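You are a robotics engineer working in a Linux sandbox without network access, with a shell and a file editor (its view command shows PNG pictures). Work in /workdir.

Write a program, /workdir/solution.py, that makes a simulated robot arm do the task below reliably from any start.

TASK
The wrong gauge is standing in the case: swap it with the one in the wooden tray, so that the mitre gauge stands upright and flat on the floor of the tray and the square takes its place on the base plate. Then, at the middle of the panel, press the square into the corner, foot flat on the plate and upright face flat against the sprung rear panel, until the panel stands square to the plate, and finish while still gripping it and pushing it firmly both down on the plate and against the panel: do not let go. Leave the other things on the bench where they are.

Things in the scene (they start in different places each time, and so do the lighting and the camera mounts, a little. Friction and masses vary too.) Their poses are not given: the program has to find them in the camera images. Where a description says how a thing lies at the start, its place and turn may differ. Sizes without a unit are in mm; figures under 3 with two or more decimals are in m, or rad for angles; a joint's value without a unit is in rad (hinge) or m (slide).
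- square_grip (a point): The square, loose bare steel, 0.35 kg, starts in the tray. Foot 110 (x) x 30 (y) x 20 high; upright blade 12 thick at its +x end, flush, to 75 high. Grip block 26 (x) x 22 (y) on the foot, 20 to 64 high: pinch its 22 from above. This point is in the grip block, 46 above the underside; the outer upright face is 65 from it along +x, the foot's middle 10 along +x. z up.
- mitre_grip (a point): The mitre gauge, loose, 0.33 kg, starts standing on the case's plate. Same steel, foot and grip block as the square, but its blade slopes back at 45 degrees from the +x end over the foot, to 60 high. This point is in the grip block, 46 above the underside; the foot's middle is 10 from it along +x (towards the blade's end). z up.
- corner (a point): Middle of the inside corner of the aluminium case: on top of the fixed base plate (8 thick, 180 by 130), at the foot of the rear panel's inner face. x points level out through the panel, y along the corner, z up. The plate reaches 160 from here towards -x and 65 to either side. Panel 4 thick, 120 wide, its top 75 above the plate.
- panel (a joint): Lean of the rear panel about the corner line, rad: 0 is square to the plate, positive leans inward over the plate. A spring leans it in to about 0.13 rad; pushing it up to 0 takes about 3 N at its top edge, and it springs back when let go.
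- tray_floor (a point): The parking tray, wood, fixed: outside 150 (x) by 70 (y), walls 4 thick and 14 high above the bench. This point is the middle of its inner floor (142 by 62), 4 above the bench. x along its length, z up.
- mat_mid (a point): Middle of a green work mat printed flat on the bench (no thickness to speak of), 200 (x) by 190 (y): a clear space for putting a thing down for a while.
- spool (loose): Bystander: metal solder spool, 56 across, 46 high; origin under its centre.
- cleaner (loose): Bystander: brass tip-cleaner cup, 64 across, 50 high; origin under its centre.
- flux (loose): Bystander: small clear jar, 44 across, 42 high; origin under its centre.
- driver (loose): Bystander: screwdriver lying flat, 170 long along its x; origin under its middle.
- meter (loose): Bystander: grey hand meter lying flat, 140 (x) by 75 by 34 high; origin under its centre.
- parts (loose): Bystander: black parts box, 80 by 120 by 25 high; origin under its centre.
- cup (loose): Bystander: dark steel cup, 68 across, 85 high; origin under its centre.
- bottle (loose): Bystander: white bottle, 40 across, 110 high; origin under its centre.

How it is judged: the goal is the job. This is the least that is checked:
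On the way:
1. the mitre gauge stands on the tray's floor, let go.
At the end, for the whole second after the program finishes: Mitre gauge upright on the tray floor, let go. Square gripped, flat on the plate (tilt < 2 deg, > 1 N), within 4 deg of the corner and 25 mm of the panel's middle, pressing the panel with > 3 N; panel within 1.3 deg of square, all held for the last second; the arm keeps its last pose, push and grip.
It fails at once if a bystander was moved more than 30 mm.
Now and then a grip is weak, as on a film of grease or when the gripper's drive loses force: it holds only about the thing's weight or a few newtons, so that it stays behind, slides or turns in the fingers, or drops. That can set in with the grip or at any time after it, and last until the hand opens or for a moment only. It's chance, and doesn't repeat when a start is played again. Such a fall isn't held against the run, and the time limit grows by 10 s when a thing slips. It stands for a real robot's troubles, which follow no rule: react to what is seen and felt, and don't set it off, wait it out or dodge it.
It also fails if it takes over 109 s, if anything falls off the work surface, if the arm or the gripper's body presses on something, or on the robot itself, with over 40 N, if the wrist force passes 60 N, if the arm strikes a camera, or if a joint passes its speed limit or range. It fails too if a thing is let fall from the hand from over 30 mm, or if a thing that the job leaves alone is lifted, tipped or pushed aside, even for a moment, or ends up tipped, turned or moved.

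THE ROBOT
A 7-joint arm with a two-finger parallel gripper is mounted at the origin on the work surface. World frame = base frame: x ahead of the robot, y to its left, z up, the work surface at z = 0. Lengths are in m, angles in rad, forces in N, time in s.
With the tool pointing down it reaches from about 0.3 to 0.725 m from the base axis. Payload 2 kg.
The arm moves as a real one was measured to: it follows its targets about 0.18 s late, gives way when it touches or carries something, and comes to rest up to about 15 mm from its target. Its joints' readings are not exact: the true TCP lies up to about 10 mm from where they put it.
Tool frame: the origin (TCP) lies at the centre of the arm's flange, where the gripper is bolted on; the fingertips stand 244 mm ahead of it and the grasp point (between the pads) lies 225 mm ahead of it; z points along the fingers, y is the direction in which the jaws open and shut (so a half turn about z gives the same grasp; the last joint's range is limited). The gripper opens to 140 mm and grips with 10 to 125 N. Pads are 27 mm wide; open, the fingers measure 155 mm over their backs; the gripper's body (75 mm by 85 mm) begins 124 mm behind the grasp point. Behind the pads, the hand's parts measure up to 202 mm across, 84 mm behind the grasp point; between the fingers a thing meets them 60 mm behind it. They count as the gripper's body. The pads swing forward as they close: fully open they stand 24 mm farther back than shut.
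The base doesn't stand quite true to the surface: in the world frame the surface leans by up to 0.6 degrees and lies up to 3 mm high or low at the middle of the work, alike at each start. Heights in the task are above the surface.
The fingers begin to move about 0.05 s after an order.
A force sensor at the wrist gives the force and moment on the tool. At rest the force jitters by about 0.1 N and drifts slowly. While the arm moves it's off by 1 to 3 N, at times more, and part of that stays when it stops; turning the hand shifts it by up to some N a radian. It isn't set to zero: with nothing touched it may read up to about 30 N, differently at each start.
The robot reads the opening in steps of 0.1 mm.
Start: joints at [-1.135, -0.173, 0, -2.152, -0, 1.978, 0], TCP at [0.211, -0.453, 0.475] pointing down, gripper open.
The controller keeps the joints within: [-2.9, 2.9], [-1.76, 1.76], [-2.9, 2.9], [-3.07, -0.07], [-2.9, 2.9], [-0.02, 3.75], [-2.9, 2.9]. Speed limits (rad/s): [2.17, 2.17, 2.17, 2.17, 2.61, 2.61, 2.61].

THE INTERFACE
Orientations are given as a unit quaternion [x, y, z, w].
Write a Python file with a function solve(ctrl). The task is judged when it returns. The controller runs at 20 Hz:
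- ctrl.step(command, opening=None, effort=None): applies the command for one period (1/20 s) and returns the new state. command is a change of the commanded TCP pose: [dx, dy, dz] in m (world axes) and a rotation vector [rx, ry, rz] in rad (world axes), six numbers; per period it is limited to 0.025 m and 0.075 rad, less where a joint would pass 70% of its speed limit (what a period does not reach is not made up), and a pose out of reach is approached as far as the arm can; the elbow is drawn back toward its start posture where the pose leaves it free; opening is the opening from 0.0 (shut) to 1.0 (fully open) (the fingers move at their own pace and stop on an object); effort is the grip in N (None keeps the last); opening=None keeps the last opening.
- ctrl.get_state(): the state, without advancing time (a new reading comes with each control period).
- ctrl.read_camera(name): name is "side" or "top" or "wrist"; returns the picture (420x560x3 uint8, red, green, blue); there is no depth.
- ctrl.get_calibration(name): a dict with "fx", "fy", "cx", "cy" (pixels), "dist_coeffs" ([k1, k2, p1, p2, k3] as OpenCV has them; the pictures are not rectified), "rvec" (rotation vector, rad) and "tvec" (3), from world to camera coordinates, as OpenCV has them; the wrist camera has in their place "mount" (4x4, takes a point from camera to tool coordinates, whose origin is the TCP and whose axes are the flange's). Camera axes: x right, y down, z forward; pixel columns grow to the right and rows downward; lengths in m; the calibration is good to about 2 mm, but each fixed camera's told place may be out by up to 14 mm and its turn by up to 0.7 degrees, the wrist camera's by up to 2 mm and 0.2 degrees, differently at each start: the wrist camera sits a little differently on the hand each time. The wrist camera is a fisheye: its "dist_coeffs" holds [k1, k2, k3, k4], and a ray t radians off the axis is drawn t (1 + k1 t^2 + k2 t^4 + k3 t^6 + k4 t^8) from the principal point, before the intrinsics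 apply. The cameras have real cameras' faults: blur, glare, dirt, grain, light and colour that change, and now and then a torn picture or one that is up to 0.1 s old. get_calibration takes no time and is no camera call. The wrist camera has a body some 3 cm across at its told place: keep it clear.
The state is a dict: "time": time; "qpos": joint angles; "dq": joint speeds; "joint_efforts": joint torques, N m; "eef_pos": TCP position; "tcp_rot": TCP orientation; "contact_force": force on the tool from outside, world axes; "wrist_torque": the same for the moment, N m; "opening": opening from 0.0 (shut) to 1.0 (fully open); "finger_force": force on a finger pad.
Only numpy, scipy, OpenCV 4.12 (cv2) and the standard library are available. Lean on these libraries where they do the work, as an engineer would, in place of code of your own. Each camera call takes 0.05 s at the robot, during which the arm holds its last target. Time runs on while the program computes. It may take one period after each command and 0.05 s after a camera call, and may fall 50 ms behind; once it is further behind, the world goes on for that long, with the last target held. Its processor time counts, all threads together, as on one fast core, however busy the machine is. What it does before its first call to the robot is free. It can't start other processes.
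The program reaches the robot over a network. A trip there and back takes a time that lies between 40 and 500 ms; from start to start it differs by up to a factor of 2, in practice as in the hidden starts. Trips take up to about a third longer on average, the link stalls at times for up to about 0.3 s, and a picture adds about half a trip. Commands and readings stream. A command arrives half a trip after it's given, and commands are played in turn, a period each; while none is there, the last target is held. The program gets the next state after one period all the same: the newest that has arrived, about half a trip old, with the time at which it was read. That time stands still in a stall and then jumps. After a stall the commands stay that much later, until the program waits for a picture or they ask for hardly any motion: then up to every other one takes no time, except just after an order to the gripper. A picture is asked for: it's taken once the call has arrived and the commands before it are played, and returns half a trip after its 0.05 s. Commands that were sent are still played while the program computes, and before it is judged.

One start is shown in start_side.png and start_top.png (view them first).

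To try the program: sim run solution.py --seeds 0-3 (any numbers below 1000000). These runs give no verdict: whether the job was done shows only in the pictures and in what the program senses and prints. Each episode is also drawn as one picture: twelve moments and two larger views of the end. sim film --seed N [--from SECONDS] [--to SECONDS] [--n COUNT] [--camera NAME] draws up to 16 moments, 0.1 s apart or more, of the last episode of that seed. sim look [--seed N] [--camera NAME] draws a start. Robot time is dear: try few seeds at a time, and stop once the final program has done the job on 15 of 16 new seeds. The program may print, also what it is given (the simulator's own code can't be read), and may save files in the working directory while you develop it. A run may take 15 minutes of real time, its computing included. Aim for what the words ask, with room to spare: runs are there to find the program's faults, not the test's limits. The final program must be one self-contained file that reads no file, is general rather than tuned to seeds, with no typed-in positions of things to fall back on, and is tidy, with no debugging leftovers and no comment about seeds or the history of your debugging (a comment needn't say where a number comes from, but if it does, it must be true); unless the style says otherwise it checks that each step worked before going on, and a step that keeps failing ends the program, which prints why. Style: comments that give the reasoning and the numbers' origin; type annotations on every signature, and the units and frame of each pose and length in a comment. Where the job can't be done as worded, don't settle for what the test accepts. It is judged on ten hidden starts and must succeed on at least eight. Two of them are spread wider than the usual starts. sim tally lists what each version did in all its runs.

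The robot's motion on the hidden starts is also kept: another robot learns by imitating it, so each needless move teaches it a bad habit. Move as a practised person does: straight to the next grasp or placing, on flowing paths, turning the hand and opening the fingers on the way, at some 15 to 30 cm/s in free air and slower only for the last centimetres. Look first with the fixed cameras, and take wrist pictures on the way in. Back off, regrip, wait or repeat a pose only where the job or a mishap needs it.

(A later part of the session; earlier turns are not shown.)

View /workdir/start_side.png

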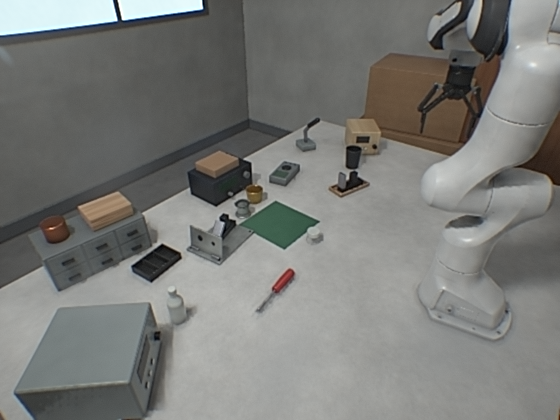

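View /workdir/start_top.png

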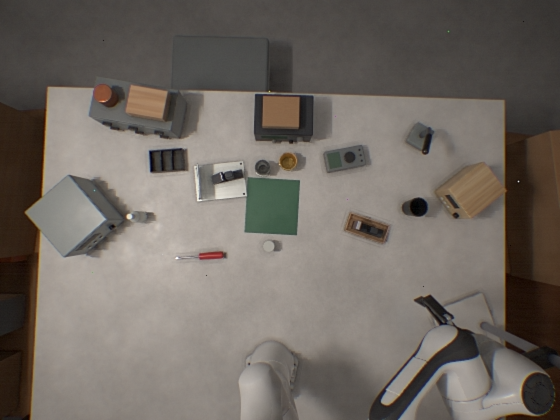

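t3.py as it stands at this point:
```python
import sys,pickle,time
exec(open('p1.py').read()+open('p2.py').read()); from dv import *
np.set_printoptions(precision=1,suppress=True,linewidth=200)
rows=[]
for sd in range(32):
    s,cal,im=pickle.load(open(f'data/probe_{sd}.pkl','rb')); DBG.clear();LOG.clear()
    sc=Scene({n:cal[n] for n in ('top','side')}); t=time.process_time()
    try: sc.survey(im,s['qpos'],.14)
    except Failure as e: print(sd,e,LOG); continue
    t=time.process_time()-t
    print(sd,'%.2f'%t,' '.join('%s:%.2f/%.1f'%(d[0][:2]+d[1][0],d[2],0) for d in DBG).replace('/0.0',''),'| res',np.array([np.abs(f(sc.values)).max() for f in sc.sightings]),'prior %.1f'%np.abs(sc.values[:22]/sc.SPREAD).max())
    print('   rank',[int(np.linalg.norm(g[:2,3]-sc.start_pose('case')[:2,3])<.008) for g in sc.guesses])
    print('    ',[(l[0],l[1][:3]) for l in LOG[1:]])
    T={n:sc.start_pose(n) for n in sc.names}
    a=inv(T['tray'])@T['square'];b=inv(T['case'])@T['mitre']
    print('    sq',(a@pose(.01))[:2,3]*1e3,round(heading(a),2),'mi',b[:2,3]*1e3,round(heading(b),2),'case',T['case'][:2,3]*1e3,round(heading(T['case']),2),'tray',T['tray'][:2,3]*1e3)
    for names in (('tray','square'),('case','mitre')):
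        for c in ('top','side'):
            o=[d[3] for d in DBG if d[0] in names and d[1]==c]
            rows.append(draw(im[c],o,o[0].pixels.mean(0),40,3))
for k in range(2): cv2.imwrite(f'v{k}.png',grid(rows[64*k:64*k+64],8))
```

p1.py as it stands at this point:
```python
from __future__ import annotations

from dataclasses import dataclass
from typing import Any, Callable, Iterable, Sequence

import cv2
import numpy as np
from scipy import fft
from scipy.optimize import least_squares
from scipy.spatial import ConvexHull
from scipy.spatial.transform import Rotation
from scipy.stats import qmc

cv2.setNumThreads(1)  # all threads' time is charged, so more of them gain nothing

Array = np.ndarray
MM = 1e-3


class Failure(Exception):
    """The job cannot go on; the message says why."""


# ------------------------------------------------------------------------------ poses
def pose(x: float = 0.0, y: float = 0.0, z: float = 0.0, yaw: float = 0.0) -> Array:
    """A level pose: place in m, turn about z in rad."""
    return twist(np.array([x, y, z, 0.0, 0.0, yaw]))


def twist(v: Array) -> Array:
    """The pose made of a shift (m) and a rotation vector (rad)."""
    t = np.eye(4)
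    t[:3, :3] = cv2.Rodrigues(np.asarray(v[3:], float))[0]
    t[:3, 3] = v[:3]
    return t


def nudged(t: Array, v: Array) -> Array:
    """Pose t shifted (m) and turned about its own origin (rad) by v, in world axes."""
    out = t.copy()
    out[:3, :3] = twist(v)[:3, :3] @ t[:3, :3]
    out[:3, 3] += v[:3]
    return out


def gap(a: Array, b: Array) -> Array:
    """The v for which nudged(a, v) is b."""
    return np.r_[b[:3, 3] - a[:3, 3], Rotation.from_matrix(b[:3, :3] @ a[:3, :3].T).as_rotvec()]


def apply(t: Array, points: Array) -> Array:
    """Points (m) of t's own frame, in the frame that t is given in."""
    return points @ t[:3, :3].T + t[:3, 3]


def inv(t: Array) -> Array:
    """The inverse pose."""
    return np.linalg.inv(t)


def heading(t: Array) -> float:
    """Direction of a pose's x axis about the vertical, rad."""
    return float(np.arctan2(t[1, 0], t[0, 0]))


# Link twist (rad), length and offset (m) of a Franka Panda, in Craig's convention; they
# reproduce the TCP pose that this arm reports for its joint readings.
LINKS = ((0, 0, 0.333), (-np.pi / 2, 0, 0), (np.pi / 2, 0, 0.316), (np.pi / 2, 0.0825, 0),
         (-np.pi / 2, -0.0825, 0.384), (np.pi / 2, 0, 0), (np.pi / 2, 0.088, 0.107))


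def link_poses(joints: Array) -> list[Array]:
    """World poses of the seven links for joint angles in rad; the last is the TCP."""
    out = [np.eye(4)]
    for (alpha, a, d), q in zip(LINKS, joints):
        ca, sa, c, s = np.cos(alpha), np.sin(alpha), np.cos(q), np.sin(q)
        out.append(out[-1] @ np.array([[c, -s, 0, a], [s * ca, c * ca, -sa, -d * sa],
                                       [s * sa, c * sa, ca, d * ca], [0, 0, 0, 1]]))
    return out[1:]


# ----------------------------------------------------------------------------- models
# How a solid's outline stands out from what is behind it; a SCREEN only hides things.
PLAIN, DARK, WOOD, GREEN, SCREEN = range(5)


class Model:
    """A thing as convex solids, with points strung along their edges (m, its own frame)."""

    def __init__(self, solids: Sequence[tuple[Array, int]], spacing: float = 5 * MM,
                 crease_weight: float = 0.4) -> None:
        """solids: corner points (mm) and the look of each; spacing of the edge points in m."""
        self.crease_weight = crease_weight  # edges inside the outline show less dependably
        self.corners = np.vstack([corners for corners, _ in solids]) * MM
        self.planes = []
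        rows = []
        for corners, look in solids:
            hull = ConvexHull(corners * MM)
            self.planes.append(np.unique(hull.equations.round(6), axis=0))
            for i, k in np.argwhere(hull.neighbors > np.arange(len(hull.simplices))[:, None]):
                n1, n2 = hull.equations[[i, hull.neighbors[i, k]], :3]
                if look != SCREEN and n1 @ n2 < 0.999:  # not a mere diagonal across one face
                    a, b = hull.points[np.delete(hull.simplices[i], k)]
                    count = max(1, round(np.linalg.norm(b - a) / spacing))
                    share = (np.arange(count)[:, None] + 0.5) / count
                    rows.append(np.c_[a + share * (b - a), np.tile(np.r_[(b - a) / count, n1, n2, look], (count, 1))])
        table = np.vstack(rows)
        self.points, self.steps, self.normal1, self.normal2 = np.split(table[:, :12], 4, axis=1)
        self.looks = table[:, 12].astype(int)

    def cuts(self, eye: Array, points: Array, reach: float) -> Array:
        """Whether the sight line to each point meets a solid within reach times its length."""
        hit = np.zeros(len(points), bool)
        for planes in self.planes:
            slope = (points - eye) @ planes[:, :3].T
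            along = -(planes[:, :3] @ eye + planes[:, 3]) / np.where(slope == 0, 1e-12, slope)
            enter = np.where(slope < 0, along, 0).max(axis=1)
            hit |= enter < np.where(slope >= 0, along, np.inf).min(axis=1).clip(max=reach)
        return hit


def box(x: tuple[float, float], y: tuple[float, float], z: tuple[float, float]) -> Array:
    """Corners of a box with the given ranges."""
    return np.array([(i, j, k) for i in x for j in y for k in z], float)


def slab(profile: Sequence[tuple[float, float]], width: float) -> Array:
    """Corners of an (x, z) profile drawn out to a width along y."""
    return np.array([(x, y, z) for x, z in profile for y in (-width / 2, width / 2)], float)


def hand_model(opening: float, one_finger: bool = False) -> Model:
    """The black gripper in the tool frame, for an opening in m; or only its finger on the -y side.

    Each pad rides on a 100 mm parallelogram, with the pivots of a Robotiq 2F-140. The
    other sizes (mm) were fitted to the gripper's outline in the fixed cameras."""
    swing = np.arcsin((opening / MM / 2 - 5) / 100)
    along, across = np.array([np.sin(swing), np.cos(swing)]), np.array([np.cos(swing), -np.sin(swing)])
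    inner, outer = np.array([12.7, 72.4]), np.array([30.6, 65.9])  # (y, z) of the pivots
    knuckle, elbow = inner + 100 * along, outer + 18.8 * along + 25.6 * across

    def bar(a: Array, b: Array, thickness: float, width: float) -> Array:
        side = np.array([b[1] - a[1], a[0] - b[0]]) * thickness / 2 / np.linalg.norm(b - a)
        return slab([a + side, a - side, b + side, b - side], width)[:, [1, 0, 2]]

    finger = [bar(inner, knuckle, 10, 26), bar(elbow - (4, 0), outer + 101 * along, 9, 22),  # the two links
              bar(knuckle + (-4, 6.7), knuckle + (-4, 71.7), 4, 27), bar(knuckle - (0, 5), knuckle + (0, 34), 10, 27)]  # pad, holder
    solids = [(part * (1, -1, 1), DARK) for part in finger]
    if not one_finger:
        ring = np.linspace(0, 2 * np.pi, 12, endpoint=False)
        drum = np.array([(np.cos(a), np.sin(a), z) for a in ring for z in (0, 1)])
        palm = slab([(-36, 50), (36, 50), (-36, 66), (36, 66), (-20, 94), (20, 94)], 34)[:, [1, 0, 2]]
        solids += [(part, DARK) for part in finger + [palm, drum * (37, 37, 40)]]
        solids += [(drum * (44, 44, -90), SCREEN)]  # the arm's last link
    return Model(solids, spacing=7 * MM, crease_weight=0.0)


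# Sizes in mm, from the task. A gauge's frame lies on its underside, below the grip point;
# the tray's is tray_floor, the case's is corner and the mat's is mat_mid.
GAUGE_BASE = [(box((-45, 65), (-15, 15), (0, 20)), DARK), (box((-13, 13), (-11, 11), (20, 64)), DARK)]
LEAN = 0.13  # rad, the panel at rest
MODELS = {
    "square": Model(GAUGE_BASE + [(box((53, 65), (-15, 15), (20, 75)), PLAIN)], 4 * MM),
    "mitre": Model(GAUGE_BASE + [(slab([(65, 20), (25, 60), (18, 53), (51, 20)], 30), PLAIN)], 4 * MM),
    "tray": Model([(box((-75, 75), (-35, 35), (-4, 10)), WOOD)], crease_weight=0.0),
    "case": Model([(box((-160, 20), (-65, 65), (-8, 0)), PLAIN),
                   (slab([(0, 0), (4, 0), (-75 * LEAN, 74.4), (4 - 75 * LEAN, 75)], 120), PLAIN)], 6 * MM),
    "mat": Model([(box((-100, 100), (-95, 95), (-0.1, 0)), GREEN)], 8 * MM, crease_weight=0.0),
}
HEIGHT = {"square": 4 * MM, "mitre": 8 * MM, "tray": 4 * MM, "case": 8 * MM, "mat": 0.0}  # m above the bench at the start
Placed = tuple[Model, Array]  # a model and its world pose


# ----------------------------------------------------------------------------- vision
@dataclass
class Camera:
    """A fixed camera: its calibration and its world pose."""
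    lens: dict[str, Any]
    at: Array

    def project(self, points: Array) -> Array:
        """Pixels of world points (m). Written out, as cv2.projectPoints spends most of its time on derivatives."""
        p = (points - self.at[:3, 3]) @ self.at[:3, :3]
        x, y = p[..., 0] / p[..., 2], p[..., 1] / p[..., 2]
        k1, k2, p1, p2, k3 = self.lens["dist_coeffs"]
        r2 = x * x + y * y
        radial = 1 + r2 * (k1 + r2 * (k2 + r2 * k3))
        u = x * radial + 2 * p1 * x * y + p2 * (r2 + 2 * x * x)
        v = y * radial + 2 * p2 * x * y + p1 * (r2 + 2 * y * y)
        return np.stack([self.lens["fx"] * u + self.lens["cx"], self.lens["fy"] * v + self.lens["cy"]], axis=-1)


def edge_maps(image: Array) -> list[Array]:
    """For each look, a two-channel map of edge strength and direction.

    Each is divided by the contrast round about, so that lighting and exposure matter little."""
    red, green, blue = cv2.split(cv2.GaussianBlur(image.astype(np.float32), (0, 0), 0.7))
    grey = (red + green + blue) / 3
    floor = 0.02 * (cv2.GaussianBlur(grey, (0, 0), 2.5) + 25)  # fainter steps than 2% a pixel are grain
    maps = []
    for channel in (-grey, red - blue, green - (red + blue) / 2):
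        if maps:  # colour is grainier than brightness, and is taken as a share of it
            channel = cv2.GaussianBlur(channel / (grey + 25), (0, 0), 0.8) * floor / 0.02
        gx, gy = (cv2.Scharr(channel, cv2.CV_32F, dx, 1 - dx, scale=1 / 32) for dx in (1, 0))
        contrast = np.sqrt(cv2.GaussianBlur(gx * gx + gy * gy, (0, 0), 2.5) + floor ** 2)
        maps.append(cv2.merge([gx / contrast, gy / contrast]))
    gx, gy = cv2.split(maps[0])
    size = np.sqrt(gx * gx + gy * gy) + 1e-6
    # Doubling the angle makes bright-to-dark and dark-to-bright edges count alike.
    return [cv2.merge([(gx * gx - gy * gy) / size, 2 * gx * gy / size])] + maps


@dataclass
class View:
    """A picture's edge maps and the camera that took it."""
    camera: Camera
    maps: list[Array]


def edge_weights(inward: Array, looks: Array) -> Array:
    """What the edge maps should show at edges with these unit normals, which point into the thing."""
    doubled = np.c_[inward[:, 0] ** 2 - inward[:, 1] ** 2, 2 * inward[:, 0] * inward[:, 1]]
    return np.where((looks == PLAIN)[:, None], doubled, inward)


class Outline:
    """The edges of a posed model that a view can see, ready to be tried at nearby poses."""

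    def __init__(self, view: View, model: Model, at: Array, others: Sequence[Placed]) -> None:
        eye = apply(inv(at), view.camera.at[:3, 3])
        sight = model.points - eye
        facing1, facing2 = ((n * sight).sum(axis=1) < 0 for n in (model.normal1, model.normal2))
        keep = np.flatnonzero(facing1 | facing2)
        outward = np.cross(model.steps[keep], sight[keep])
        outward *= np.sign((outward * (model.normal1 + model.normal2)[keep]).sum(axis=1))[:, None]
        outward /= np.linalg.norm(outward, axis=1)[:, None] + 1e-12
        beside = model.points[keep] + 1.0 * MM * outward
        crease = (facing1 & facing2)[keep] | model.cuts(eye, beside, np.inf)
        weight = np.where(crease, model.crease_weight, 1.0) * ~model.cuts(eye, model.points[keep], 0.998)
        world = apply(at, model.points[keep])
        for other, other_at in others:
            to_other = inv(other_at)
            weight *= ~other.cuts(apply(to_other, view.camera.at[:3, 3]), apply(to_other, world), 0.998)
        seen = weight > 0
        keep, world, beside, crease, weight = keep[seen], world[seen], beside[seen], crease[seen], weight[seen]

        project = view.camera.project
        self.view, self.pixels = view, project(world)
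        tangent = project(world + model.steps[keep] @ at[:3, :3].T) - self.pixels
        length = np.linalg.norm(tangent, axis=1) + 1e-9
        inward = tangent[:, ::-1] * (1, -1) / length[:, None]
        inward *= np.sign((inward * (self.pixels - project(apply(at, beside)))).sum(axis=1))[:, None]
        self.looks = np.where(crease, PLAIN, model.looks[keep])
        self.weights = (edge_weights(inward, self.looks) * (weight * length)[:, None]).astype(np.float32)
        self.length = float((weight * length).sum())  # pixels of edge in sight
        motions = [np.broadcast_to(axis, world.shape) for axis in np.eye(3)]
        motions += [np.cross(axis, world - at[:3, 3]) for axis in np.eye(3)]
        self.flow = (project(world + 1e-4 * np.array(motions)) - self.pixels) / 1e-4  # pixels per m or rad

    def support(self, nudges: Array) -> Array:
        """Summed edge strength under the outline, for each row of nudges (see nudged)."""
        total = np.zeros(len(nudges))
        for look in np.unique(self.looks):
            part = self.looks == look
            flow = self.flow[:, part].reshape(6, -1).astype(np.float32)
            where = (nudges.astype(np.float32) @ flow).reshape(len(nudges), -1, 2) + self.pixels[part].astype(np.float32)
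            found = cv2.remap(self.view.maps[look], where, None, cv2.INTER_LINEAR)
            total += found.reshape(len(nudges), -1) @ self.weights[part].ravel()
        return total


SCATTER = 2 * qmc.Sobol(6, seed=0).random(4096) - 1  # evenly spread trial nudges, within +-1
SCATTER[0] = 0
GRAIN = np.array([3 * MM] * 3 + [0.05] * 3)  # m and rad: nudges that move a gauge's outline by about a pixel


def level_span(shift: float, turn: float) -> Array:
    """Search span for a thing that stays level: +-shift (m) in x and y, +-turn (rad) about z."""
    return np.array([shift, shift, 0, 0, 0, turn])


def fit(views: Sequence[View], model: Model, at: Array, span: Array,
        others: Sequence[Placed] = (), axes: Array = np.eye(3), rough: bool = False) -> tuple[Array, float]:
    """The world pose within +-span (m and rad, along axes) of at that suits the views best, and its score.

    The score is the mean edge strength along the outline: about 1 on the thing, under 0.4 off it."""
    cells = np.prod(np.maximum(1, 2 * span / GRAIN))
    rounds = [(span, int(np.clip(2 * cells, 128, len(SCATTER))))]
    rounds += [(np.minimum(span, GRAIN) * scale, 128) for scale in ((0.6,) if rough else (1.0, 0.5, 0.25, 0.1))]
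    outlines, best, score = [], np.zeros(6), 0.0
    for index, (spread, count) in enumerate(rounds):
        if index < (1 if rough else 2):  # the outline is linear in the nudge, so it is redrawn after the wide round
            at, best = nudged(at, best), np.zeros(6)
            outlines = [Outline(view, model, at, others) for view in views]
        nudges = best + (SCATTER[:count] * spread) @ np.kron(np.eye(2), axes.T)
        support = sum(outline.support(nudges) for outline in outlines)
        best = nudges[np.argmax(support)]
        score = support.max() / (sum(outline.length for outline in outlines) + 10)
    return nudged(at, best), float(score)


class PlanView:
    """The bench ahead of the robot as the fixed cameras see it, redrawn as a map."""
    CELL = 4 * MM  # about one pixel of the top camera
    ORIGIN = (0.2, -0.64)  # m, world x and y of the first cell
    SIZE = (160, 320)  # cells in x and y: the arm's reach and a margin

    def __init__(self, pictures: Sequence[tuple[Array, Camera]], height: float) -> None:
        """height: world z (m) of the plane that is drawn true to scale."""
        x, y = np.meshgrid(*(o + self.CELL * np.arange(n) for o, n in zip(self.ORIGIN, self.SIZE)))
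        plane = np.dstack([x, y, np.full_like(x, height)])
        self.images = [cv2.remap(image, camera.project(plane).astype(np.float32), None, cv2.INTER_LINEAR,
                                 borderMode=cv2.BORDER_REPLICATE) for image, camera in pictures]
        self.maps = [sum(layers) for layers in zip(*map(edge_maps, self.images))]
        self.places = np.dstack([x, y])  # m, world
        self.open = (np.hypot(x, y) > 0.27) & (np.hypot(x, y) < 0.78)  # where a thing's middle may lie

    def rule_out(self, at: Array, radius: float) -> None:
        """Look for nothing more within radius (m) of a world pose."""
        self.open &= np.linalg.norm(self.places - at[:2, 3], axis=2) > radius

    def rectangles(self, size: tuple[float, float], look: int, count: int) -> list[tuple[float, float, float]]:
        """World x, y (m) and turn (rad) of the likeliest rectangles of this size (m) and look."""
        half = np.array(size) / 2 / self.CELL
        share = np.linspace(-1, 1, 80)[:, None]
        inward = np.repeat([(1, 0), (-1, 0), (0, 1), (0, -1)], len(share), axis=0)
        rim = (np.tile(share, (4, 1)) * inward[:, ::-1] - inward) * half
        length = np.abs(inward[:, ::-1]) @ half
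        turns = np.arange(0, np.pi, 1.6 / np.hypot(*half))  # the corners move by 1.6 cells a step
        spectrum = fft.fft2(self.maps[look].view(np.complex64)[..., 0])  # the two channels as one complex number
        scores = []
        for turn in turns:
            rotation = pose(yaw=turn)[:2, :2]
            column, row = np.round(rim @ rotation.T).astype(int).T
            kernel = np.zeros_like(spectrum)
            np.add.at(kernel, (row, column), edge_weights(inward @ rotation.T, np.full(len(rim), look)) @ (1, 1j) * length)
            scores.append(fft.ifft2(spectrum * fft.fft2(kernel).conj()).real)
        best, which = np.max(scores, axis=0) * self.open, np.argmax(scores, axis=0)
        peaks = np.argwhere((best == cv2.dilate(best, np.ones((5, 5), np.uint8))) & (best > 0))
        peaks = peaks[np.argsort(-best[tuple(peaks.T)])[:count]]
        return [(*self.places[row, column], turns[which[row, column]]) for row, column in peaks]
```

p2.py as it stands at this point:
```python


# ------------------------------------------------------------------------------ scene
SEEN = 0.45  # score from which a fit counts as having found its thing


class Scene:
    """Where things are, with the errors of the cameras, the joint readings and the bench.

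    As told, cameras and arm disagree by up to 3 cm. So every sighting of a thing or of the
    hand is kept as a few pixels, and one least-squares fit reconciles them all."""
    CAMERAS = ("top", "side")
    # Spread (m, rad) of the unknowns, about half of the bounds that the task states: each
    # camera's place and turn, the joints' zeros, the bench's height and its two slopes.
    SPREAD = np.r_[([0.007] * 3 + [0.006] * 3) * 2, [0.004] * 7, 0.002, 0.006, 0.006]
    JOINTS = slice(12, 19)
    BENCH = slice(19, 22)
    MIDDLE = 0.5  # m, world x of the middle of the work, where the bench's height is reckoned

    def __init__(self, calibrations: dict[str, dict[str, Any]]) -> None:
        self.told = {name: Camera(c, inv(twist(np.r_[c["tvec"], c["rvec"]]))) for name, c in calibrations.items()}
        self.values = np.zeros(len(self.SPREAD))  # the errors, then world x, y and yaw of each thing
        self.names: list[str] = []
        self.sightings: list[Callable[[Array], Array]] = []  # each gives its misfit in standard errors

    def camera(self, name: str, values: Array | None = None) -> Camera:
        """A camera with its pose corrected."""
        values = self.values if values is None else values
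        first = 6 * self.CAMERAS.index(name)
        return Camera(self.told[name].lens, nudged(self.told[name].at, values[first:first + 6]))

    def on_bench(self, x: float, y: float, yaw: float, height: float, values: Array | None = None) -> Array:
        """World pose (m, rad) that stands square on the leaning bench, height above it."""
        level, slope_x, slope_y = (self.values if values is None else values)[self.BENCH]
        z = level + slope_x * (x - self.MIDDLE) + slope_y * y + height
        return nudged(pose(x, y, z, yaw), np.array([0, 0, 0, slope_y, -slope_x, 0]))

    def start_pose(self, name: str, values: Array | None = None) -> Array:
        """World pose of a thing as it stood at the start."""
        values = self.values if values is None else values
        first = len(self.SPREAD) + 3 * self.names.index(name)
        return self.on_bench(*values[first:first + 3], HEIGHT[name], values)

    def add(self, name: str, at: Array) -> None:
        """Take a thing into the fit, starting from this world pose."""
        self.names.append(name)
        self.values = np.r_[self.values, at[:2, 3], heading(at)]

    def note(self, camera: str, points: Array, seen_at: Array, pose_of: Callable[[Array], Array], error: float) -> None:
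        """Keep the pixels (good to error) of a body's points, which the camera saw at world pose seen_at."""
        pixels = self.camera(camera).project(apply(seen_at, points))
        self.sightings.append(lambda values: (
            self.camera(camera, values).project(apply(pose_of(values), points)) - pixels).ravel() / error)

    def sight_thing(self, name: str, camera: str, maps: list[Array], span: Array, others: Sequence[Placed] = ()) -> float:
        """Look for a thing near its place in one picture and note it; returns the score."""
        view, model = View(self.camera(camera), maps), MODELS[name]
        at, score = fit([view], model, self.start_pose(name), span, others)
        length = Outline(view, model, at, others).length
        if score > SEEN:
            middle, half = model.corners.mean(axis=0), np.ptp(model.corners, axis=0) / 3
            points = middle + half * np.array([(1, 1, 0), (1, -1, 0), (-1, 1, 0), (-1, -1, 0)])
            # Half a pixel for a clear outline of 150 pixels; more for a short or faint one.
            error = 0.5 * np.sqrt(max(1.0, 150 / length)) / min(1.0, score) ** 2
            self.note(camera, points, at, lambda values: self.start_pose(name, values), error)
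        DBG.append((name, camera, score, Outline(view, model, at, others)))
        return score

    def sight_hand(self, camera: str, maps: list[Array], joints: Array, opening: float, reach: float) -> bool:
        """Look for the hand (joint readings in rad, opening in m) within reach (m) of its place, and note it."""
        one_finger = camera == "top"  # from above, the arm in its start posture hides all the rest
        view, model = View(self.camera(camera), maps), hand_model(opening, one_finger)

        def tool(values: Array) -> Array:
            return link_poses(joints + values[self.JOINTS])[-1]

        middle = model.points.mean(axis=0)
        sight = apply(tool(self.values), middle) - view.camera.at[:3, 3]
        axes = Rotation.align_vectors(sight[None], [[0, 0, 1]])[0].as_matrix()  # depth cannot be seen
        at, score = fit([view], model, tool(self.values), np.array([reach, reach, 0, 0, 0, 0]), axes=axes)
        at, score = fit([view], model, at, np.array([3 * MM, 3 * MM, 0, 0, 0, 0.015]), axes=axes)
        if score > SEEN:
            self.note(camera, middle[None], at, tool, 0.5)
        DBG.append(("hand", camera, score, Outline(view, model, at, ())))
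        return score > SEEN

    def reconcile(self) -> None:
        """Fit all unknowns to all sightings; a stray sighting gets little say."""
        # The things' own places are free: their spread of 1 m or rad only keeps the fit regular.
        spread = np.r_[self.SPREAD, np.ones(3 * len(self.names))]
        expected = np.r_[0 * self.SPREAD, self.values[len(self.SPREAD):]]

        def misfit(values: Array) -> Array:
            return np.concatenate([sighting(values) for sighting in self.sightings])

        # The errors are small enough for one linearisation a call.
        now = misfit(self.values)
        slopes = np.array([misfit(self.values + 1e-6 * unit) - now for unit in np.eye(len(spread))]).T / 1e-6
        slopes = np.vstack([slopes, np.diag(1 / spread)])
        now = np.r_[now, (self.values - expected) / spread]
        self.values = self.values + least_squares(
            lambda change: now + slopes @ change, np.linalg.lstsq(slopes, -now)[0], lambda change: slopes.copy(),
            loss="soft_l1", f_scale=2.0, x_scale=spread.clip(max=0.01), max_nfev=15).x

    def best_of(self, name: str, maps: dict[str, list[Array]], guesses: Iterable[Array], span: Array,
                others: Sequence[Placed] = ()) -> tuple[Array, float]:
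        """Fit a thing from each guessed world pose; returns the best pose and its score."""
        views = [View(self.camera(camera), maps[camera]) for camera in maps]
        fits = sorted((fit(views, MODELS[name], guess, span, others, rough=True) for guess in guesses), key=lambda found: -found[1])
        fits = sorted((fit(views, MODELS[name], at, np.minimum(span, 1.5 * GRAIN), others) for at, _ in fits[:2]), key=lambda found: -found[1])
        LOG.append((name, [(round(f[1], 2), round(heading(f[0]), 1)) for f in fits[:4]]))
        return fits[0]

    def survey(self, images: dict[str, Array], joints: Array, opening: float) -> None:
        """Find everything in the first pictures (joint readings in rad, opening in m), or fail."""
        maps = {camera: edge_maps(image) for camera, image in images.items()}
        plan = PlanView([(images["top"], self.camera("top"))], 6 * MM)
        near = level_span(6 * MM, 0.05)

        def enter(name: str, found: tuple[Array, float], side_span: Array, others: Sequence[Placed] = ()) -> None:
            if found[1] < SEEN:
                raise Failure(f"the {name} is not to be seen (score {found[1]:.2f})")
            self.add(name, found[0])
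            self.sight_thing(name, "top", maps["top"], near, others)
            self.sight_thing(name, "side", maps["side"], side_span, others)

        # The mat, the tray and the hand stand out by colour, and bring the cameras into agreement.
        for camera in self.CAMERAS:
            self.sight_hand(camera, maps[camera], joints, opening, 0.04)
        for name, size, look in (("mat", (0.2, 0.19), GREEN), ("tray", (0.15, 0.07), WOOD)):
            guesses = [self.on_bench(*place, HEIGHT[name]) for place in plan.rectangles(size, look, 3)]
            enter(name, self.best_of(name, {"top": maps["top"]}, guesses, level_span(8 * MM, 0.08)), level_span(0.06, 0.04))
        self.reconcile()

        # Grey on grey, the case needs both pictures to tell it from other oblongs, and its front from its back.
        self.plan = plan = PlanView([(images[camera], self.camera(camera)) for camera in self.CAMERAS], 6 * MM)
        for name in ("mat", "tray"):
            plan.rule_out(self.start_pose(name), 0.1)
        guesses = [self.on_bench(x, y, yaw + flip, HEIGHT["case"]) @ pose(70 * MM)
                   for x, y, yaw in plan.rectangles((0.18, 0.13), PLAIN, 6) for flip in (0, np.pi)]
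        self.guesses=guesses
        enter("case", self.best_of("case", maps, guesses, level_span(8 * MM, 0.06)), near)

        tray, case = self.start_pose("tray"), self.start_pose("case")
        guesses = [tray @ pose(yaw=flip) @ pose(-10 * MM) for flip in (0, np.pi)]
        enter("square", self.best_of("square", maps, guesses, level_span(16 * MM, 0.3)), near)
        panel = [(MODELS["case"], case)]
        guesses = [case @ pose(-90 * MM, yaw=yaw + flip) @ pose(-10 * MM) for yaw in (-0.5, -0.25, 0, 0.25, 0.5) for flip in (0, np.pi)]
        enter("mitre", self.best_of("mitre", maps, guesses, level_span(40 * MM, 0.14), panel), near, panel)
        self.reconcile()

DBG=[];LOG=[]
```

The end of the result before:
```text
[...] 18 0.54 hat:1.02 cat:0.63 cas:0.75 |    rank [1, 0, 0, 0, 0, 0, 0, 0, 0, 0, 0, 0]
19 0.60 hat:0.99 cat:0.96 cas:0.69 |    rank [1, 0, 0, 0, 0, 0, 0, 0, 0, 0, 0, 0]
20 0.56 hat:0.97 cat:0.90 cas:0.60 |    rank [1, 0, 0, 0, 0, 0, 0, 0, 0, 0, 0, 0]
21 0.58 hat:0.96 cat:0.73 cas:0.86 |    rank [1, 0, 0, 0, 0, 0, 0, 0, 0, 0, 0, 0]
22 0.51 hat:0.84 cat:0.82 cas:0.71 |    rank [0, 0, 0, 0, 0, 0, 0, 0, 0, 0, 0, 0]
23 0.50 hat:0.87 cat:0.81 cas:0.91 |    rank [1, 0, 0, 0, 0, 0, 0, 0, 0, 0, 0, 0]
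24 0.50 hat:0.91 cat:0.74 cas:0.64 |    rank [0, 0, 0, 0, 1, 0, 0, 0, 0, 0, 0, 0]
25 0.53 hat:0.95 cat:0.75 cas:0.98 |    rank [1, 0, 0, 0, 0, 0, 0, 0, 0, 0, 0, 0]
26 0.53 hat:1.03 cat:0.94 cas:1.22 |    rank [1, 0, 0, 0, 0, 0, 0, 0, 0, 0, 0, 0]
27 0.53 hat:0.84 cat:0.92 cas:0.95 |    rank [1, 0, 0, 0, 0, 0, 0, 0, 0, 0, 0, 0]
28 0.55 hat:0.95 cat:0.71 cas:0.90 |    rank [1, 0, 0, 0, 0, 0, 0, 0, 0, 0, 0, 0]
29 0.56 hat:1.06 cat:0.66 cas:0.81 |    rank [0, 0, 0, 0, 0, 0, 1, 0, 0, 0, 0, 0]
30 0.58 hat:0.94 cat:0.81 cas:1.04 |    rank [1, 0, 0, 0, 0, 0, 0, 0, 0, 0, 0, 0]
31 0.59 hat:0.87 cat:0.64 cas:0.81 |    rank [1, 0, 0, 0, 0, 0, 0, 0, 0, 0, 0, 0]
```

```bash
cd /workdir; python - <<'E'
s=open('p1.py').read()
s=s.replace('''    def rectangles(self, size: tuple[float, float], look: int, count: int) -> list[tuple[float, float, float]]:
        """World x, y (m) and turn (rad) of the likeliest rectangles of this size (m) and look."""''','''    def rectangles(self, size: tuple[float, float], look: int) -> tuple[Array, Array]:
        """For each cell, the score and turn (rad) of the best rectangle of this size (m) and look about it."""''')
a=s.index("        best, which =")
s=s[:a]+'''        return np.max(scores, axis=0) / length.sum(), turns[np.argmax(scores, axis=0)]

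    def peaks(self, scores: Array, turns: Array, count: int) -> list[tuple[float, float, float]]:
        """World x, y (m) and turn (rad) at the highest peaks of a score map."""
        scores = scores * self.open
        cells = np.argwhere((scores == cv2.dilate(scores, np.ones((5, 5), np.uint8))) & (scores > 0))
        cells = cells[np.argsort(-scores[tuple(cells.T)])[:count]]
        return [(*self.places[row, column], turns[row, column]) for row, column in cells]
'''
s=s.replace("[sum(layers) for layers","[sum(layers) / len(layers) for layers")
open('p1.py','w').write(s)
s=open('p2.py').read()
s=s.replace("plan.rectangles(size, look, 3)","plan.peaks(*plan.rectangles(size, look), 3)")
a=s.index("        self.plan = plan =");b=s.index("        self.guesses")
s=s[:a]+'''        top, side = (PlanView(images[camera], self.camera(camera)) for camera in self.CAMERAS)
        for name in ("mat", "tray"):
            top.rule_out(self.start_pose(name), 0.1)
        plates = top.rectangles((0.18, 0.13), PLAIN) + WS * side.rectangles((0.18, 0.13), PLAIN)
        gauges = top.rectangles((0.11, 0.03), DARK)
        plates[0] += WG*cv2.dilate(gauges.max(axis=0), np.ones((21, 21), np.uint8))
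        self.plan = top
        guesses = [self.on_bench(x, y, yaw + flip, HEIGHT["case"]) @ pose(70 * MM)
                   for x, y, yaw in top.peaks(plates, 6) for flip in (0, np.pi)]
'''.replace("plates[0] +=","plates +=")+s[b:]
s=s.replace("plan.peaks(*plan.rectangles(size, look), 3)","plan.peaks(plan.rectangles(size, look), 3)").replace('''PlanView([(images["top"], self.camera("top"))], 6 * MM)''','''PlanView(images["top"], self.camera("top"))''')
s=s.replace("DBG=[]","import os;WS=float(os.environ.get('WS',.5));WG=float(os.environ.get('WG',.5))\nDBG=[]")
open('p2.py','w').write(s)
s=open('p1.py').read()
s=s.replace('''    def __init__(self, pictures: Sequence[tuple[Array, Camera]], height: float) -> None:
        """height: world z (m) of the plane that is drawn true to scale."""
''','''    PLANE = 7 * MM  # world z that is drawn true to scale: between the mat and the tray's rim

    def __init__(self, image: Array, camera: Camera) -> None:
''').replace("as the fixed cameras see it","as a fixed camera sees it")
a=s.index("        plane = np.dstack");b=s.index("        self.places =")
s=s[:a]+'''        where = camera.project(np.dstack([x, y, np.full_like(x, self.PLANE)])).astype(np.float32)
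        self.image = cv2.remap(image, where, None, cv2.INTER_LINEAR, borderMode=cv2.BORDER_REPLICATE)
        self.maps = edge_maps(self.image)
'''+s[b:]
s=s.replace('''look: int) -> tuple[Array, Array]:
        """For each cell, the score and turn (rad) of the best rectangle of this size (m) and look about it."""''','''look: int) -> Array:
        """Scores of a rectangle of this size (m) and look, for even steps of a half turn and for each cell."""''')
s=s.replace("turns = np.arange(0, np.pi, 1.6 / np.hypot(*half))  # the corners move by 1.6 cells a step","turns = np.linspace(0, np.pi, int(2 * np.hypot(*half)), endpoint=False)  # the corners move 1.6 cells a step")
s=s.replace("return np.max(scores, axis=0) / length.sum(), turns[np.argmax(scores, axis=0)]","return np.array(scores) / np.float32(length.sum())")
s=s.replace("def peaks(self, scores: Array, turns: Array, count","def peaks(self, scores: Array, count").replace("        scores = scores * self.open\n","        turns = np.argmax(scores, axis=0) * np.pi / len(scores)\n        scores = scores.max(axis=0) * self.open\n")
open('p1.py','w').write(s)
E
for p in "0 0.5" "0.5 0.5" "0.5 1" "1 1"; do set -- $p; (WS=$1 WG=$2 OMP_NUM_THREADS=1 python t3.py | grep -E 'rank|not' | awk '{gsub(/[^01]/,"");printf "%d ", (index($0,"1")+1)/2}'; echo " $p") & done; wait
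```

```text
1 5 1 1 2 1 2 1 1 1 2 1 1 1 1 0 1 2 1 1 1 1 1 1 1 0 1 1 1 0 1 1  0.5 0.5
1 5 1 1 2 1 2 1 1 1 2 1 1 1 1 0 1 2 1 1 1 1 1 1 2 0 1 1 1 0 1 1  0.5 1
2 2 1 3 2 1 1 0 1 1 1 0 1 1 1 1 1 2 1 1 1 1 1 1 1 0 1 1 1 3 1 1  1 1
2 0 1 2 1 2 0 1 1 2 0 1 2 1 1 0 1 0 3 1 1 2 1 2 2 0 1 1 1 0 0 1  0 0.5
```

```bash
cd /workdir; sed -i 's/<.008) for/<.016) for/' t3.py; sed -i 's/self.best_of("case", maps, guesses, level_span(8 \* MM, 0.06))/self.best_of("case", maps, guesses, level_span(15 * MM, 0.1))/' p2.py; for p in "0 0.5" "0.5 0.5" "0.5 1" "1 1"; do set -- $p; (WS=$1 WG=$2 OMP_NUM_THREADS=1 python t3.py | grep -E 'rank|not' | awk '{gsub(/[^01]/,"");printf "%d ", (index($0,"1")+1)/2}'; echo " $p") & done; wait;  WS=0.7 WG=1 OMP_NUM_THREADS=1 python t3.py | sed 's/np.float64//g' | grep -E '^[0-9]|^    sq' | cut -c1-130 | awk '/^[0-9]/{printf "%s %s %s %s %s | ", $1,$2,$3,$9,$10; next}{print}'
```

```text
2 1 1 2 1 1 0 1 1 2 1 1 2 1 1 1 1 1 2 1 1 1 1 2 2 1 1 1 1 1 1 1  0 0.5
1 1 1 1 1 1 2 1 1 1 1 1 1 1 1 1 1 1 1 1 1 1 1 1 1 1 1 1 1 1 1 1  0.5 0.5
1 1 1 1 1 1 2 1 1 1 1 1 1 1 1 1 1 1 1 1 1 1 1 1 2 1 1 1 1 1 1 1  0.5 1
1 1 1 3 1 1 1 1 1 1 1 1 1 1 1 1 1 1 1 1 1 1 1 1 1 1 1 1 1 1 1 1  1 1
0 0.65 hat:0.98 cat:0.74 cas:0.92 |     sq [6.  4.1] 0.05 mi [-114.6    6.9] 0.19 case [574.5 244.4] 1.28 tray [ 479.7 -120.6]
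1 0.59 hat:0.96 cat:0.84 cas:1.04 |     sq [-4.5  3.5] -0.03 mi [-93.1  -3.4] -0.17 case [ 574.3 -248.8] 1.84 tray [559.1 343.9]
2 0.60 hat:0.83 cat:0.78 cas:1.00 |     sq [2. 1.] 0.0 mi [-92.6  -5.9] 0.22 case [409.7 378.5] 1.33 tray [ 527.2 -238.9]
3 0.57 hat:0.96 cat:0.73 cas:0.75 |     sq [-3.5 -0.6] -0.05 mi [-97.3  13.6] -0.12 case [ 594.8 -266.1] 1.65 tray [415.4 345.5]
4 0.58 hat:0.93 cat:0.84 cas:0.66 |     sq [-1.2  3.7] 0.01 mi [-88.1  15.6] 0.24 case [527.7 371.3] 1.32 tray [ 506.6 -170.2]
5 0.57 hat:0.89 cat:0.75 cas:1.03 |     sq [9.7 1.9] -0.02 mi [-86.9  17. ] -0.06 case [ 432.3 -165.1] 1.45 tray [600.8 294. ]
6 0.64 hat:1.00 cat:0.60 cas:0.83 |     sq [-7.9 -5.1] -0.08 mi [-85.9  15.1] -0.23 case [568.  338.5] 1.5 tray [ 499.8 -255.6]
7 0.63 hat:0.83 cat:0.76 cas:0.86 |     sq [ 2.  -3.2] -0.02 mi [-104.1   -3. ] 0.24 case [ 562.5 -251.8] 1.42 tray [472.7 247.6]
8 0.62 hat:1.02 cat:0.90 cas:0.61 |     sq [-2.4 -2.7] -0.02 mi [-104.6   11.9] -0.15 case [496.6 227.8] 1.76 tray [ 512.2 -314.4]
9 0.62 hat:0.97 cat:0.70 cas:1.03 |     sq [ 1.1 -0. ] -0.04 mi [-88.4  22.5] -0.09 case [ 561.8 -144.9] 1.75 tray [514.9 285.6]
10 0.65 hat:1.08 cat:0.65 cas:1.09 |     sq [4.9 2.9] 0.01 mi [-94.   11.8] -0.18 case [653.8 253.9] 1.36 tray [ 538.5 -345.5]
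11 0.64 hat:0.81 cat:0.67 cas:0.68 |     sq [-0.  -1.2] 0.02 mi [-104.7  -17.8] 0.12 case [501.5 217.5] 1.28 tray [ 424.7 -331.6]
12 0.65 hat:0.86 cat:0.91 cas:0.73 |     sq [ 5.5 -4.5] -0.05 mi [-104.8   -0.2] 0.03 case [ 516.6 -166.6] 1.38 tray [493.9 226. ]
13 0.62 hat:1.05 cat:0.64 cas:1.07 |     sq [9.3 0.2] -0.06 mi [-103.5   15.6] 0.04 case [ 526.3 -243.9] 1.45 tray [477.6 224.5]
14 0.63 hat:0.98 cat:0.79 cas:0.96 |     sq [4.2 3.4] -0.01 mi [-90.6  -5.5] -0.13 case [ 456.4 -222.2] 1.8 tray [526.9 328.3]
15 0.66 hat:0.83 cat:0.66 cas:0.96 |     sq [4.3 3.1] 0.02 mi [-81.9 -17.1] -0.05 case [486.4 267.5] 1.29 tray [ 428.3 -222.8]
16 0.63 hat:1.04 cat:0.86 cas:0.81 |     sq [ 3.7 -2.8] -0.03 mi [-91.5  18.1] 0.09 case [ 543.9 -161.9] 1.48 tray [435.6 159.1]
17 0.72 hat:1.07 cat:0.82 cas:1.10 |     sq [-6.7 -2.6] -0.03 mi [-85.5  11.6] 0.04 case [525.7 325.9] 1.49 tray [ 483.3 -227. ]
18 0.68 hat:1.02 cat:0.63 cas:0.75 |     sq [-4.  -2.2] 0.06 mi [-86.7  18. ] 0.08 case [ 583.4 -126.6] 1.35 tray [547. 257.]
19 0.70 hat:0.99 cat:0.96 cas:0.69 |     sq [5.7 4.3] -0.01 mi [-95.2   9.8] -0.02 case [ 412.  -161.2] 1.32 tray [564.6 184. ]
20 0.63 hat:0.97 cat:0.90 cas:0.60 |     sq [0.2 0.8] -0.01 mi [-110.  -16.] 0.15 case [ 621.6 -126.4] 1.58 tray [455.8 162.3]
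21 0.65 hat:0.96 cat:0.73 cas:0.86 |     sq [ 2.3 -2.3] 0.01 mi [-108.4   17. ] -0.16 case [602.5 204.2] 1.33 tray [ 508.7 -193.3]
22 0.63 hat:0.84 cat:0.82 cas:0.71 |     sq [ 2.9 -0.1] 0.01 mi [-106.5   -7.9] -0.03 case [ 540.  -127.7] 1.68 tray [464.6 229.2]
23 0.65 hat:0.87 cat:0.81 cas:0.91 |     sq [-2.  -0.8] -0.06 mi [-100.7   -6.2] 0.03 case [564.3 382.8] 1.34 tray [ 445.7 -320.2]
24 0.69 hat:0.91 cat:0.74 cas:0.64 |     sq [6.9 2.3] 0.03 mi [-111.6   11.8] -0.15 case [ 614.  -103.9] 1.55 tray [598.7 274.5]
25 0.69 hat:0.95 cat:0.75 cas:0.98 |     sq [-5.   3.4] 0.0 mi [-89.1 -13.5] 0.07 case [435.  313.5] 1.5 tray [ 566. -221.]
26 0.65 hat:1.03 cat:0.94 cas:1.22 |     sq [-6.1  0.1] 0.05 mi [-99.6 -11.9] 0.02 case [450.  401.1] 1.7 tray [ 637.1 -282.9]
27 0.67 hat:0.84 cat:0.91 cas:0.95 |     sq [10.   1.2] 0.03 mi [-87.7 -11.4] 0.15 case [ 514.4 -184.8] 1.47 tray [567.5 291.9]
28 0.65 hat:0.95 cat:0.71 cas:0.90 |     sq [ 2.4 -2.3] 0.03 mi [-113.3   22. ] -0.14 case [499.1 249.8] 1.29 tray [ 460.3 -166.1]
29 0.62 hat:1.06 cat:0.66 cas:0.81 |     sq [-2.6  5.3] 0.03 mi [-91.8   1.1] 0.15 case [388.1 264.8] 1.44 tray [ 406.6 -168.4]
30 0.66 hat:0.94 cat:0.78 cas:1.04 |     sq [-1.3 -2. ] 0.03 mi [-100.3   -1.9] 0.07 case [568.  423.1] 1.63 tray [ 537.9 -236.6]
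31 0.62 hat:0.87 cat:0.64 cas:0.81 |     sq [-2.4  2.5] 0.02 mi [-105.9    1.5] -0.12 case [ 523.9 -174.3] 1.57 tray [515.9 250.9]
```

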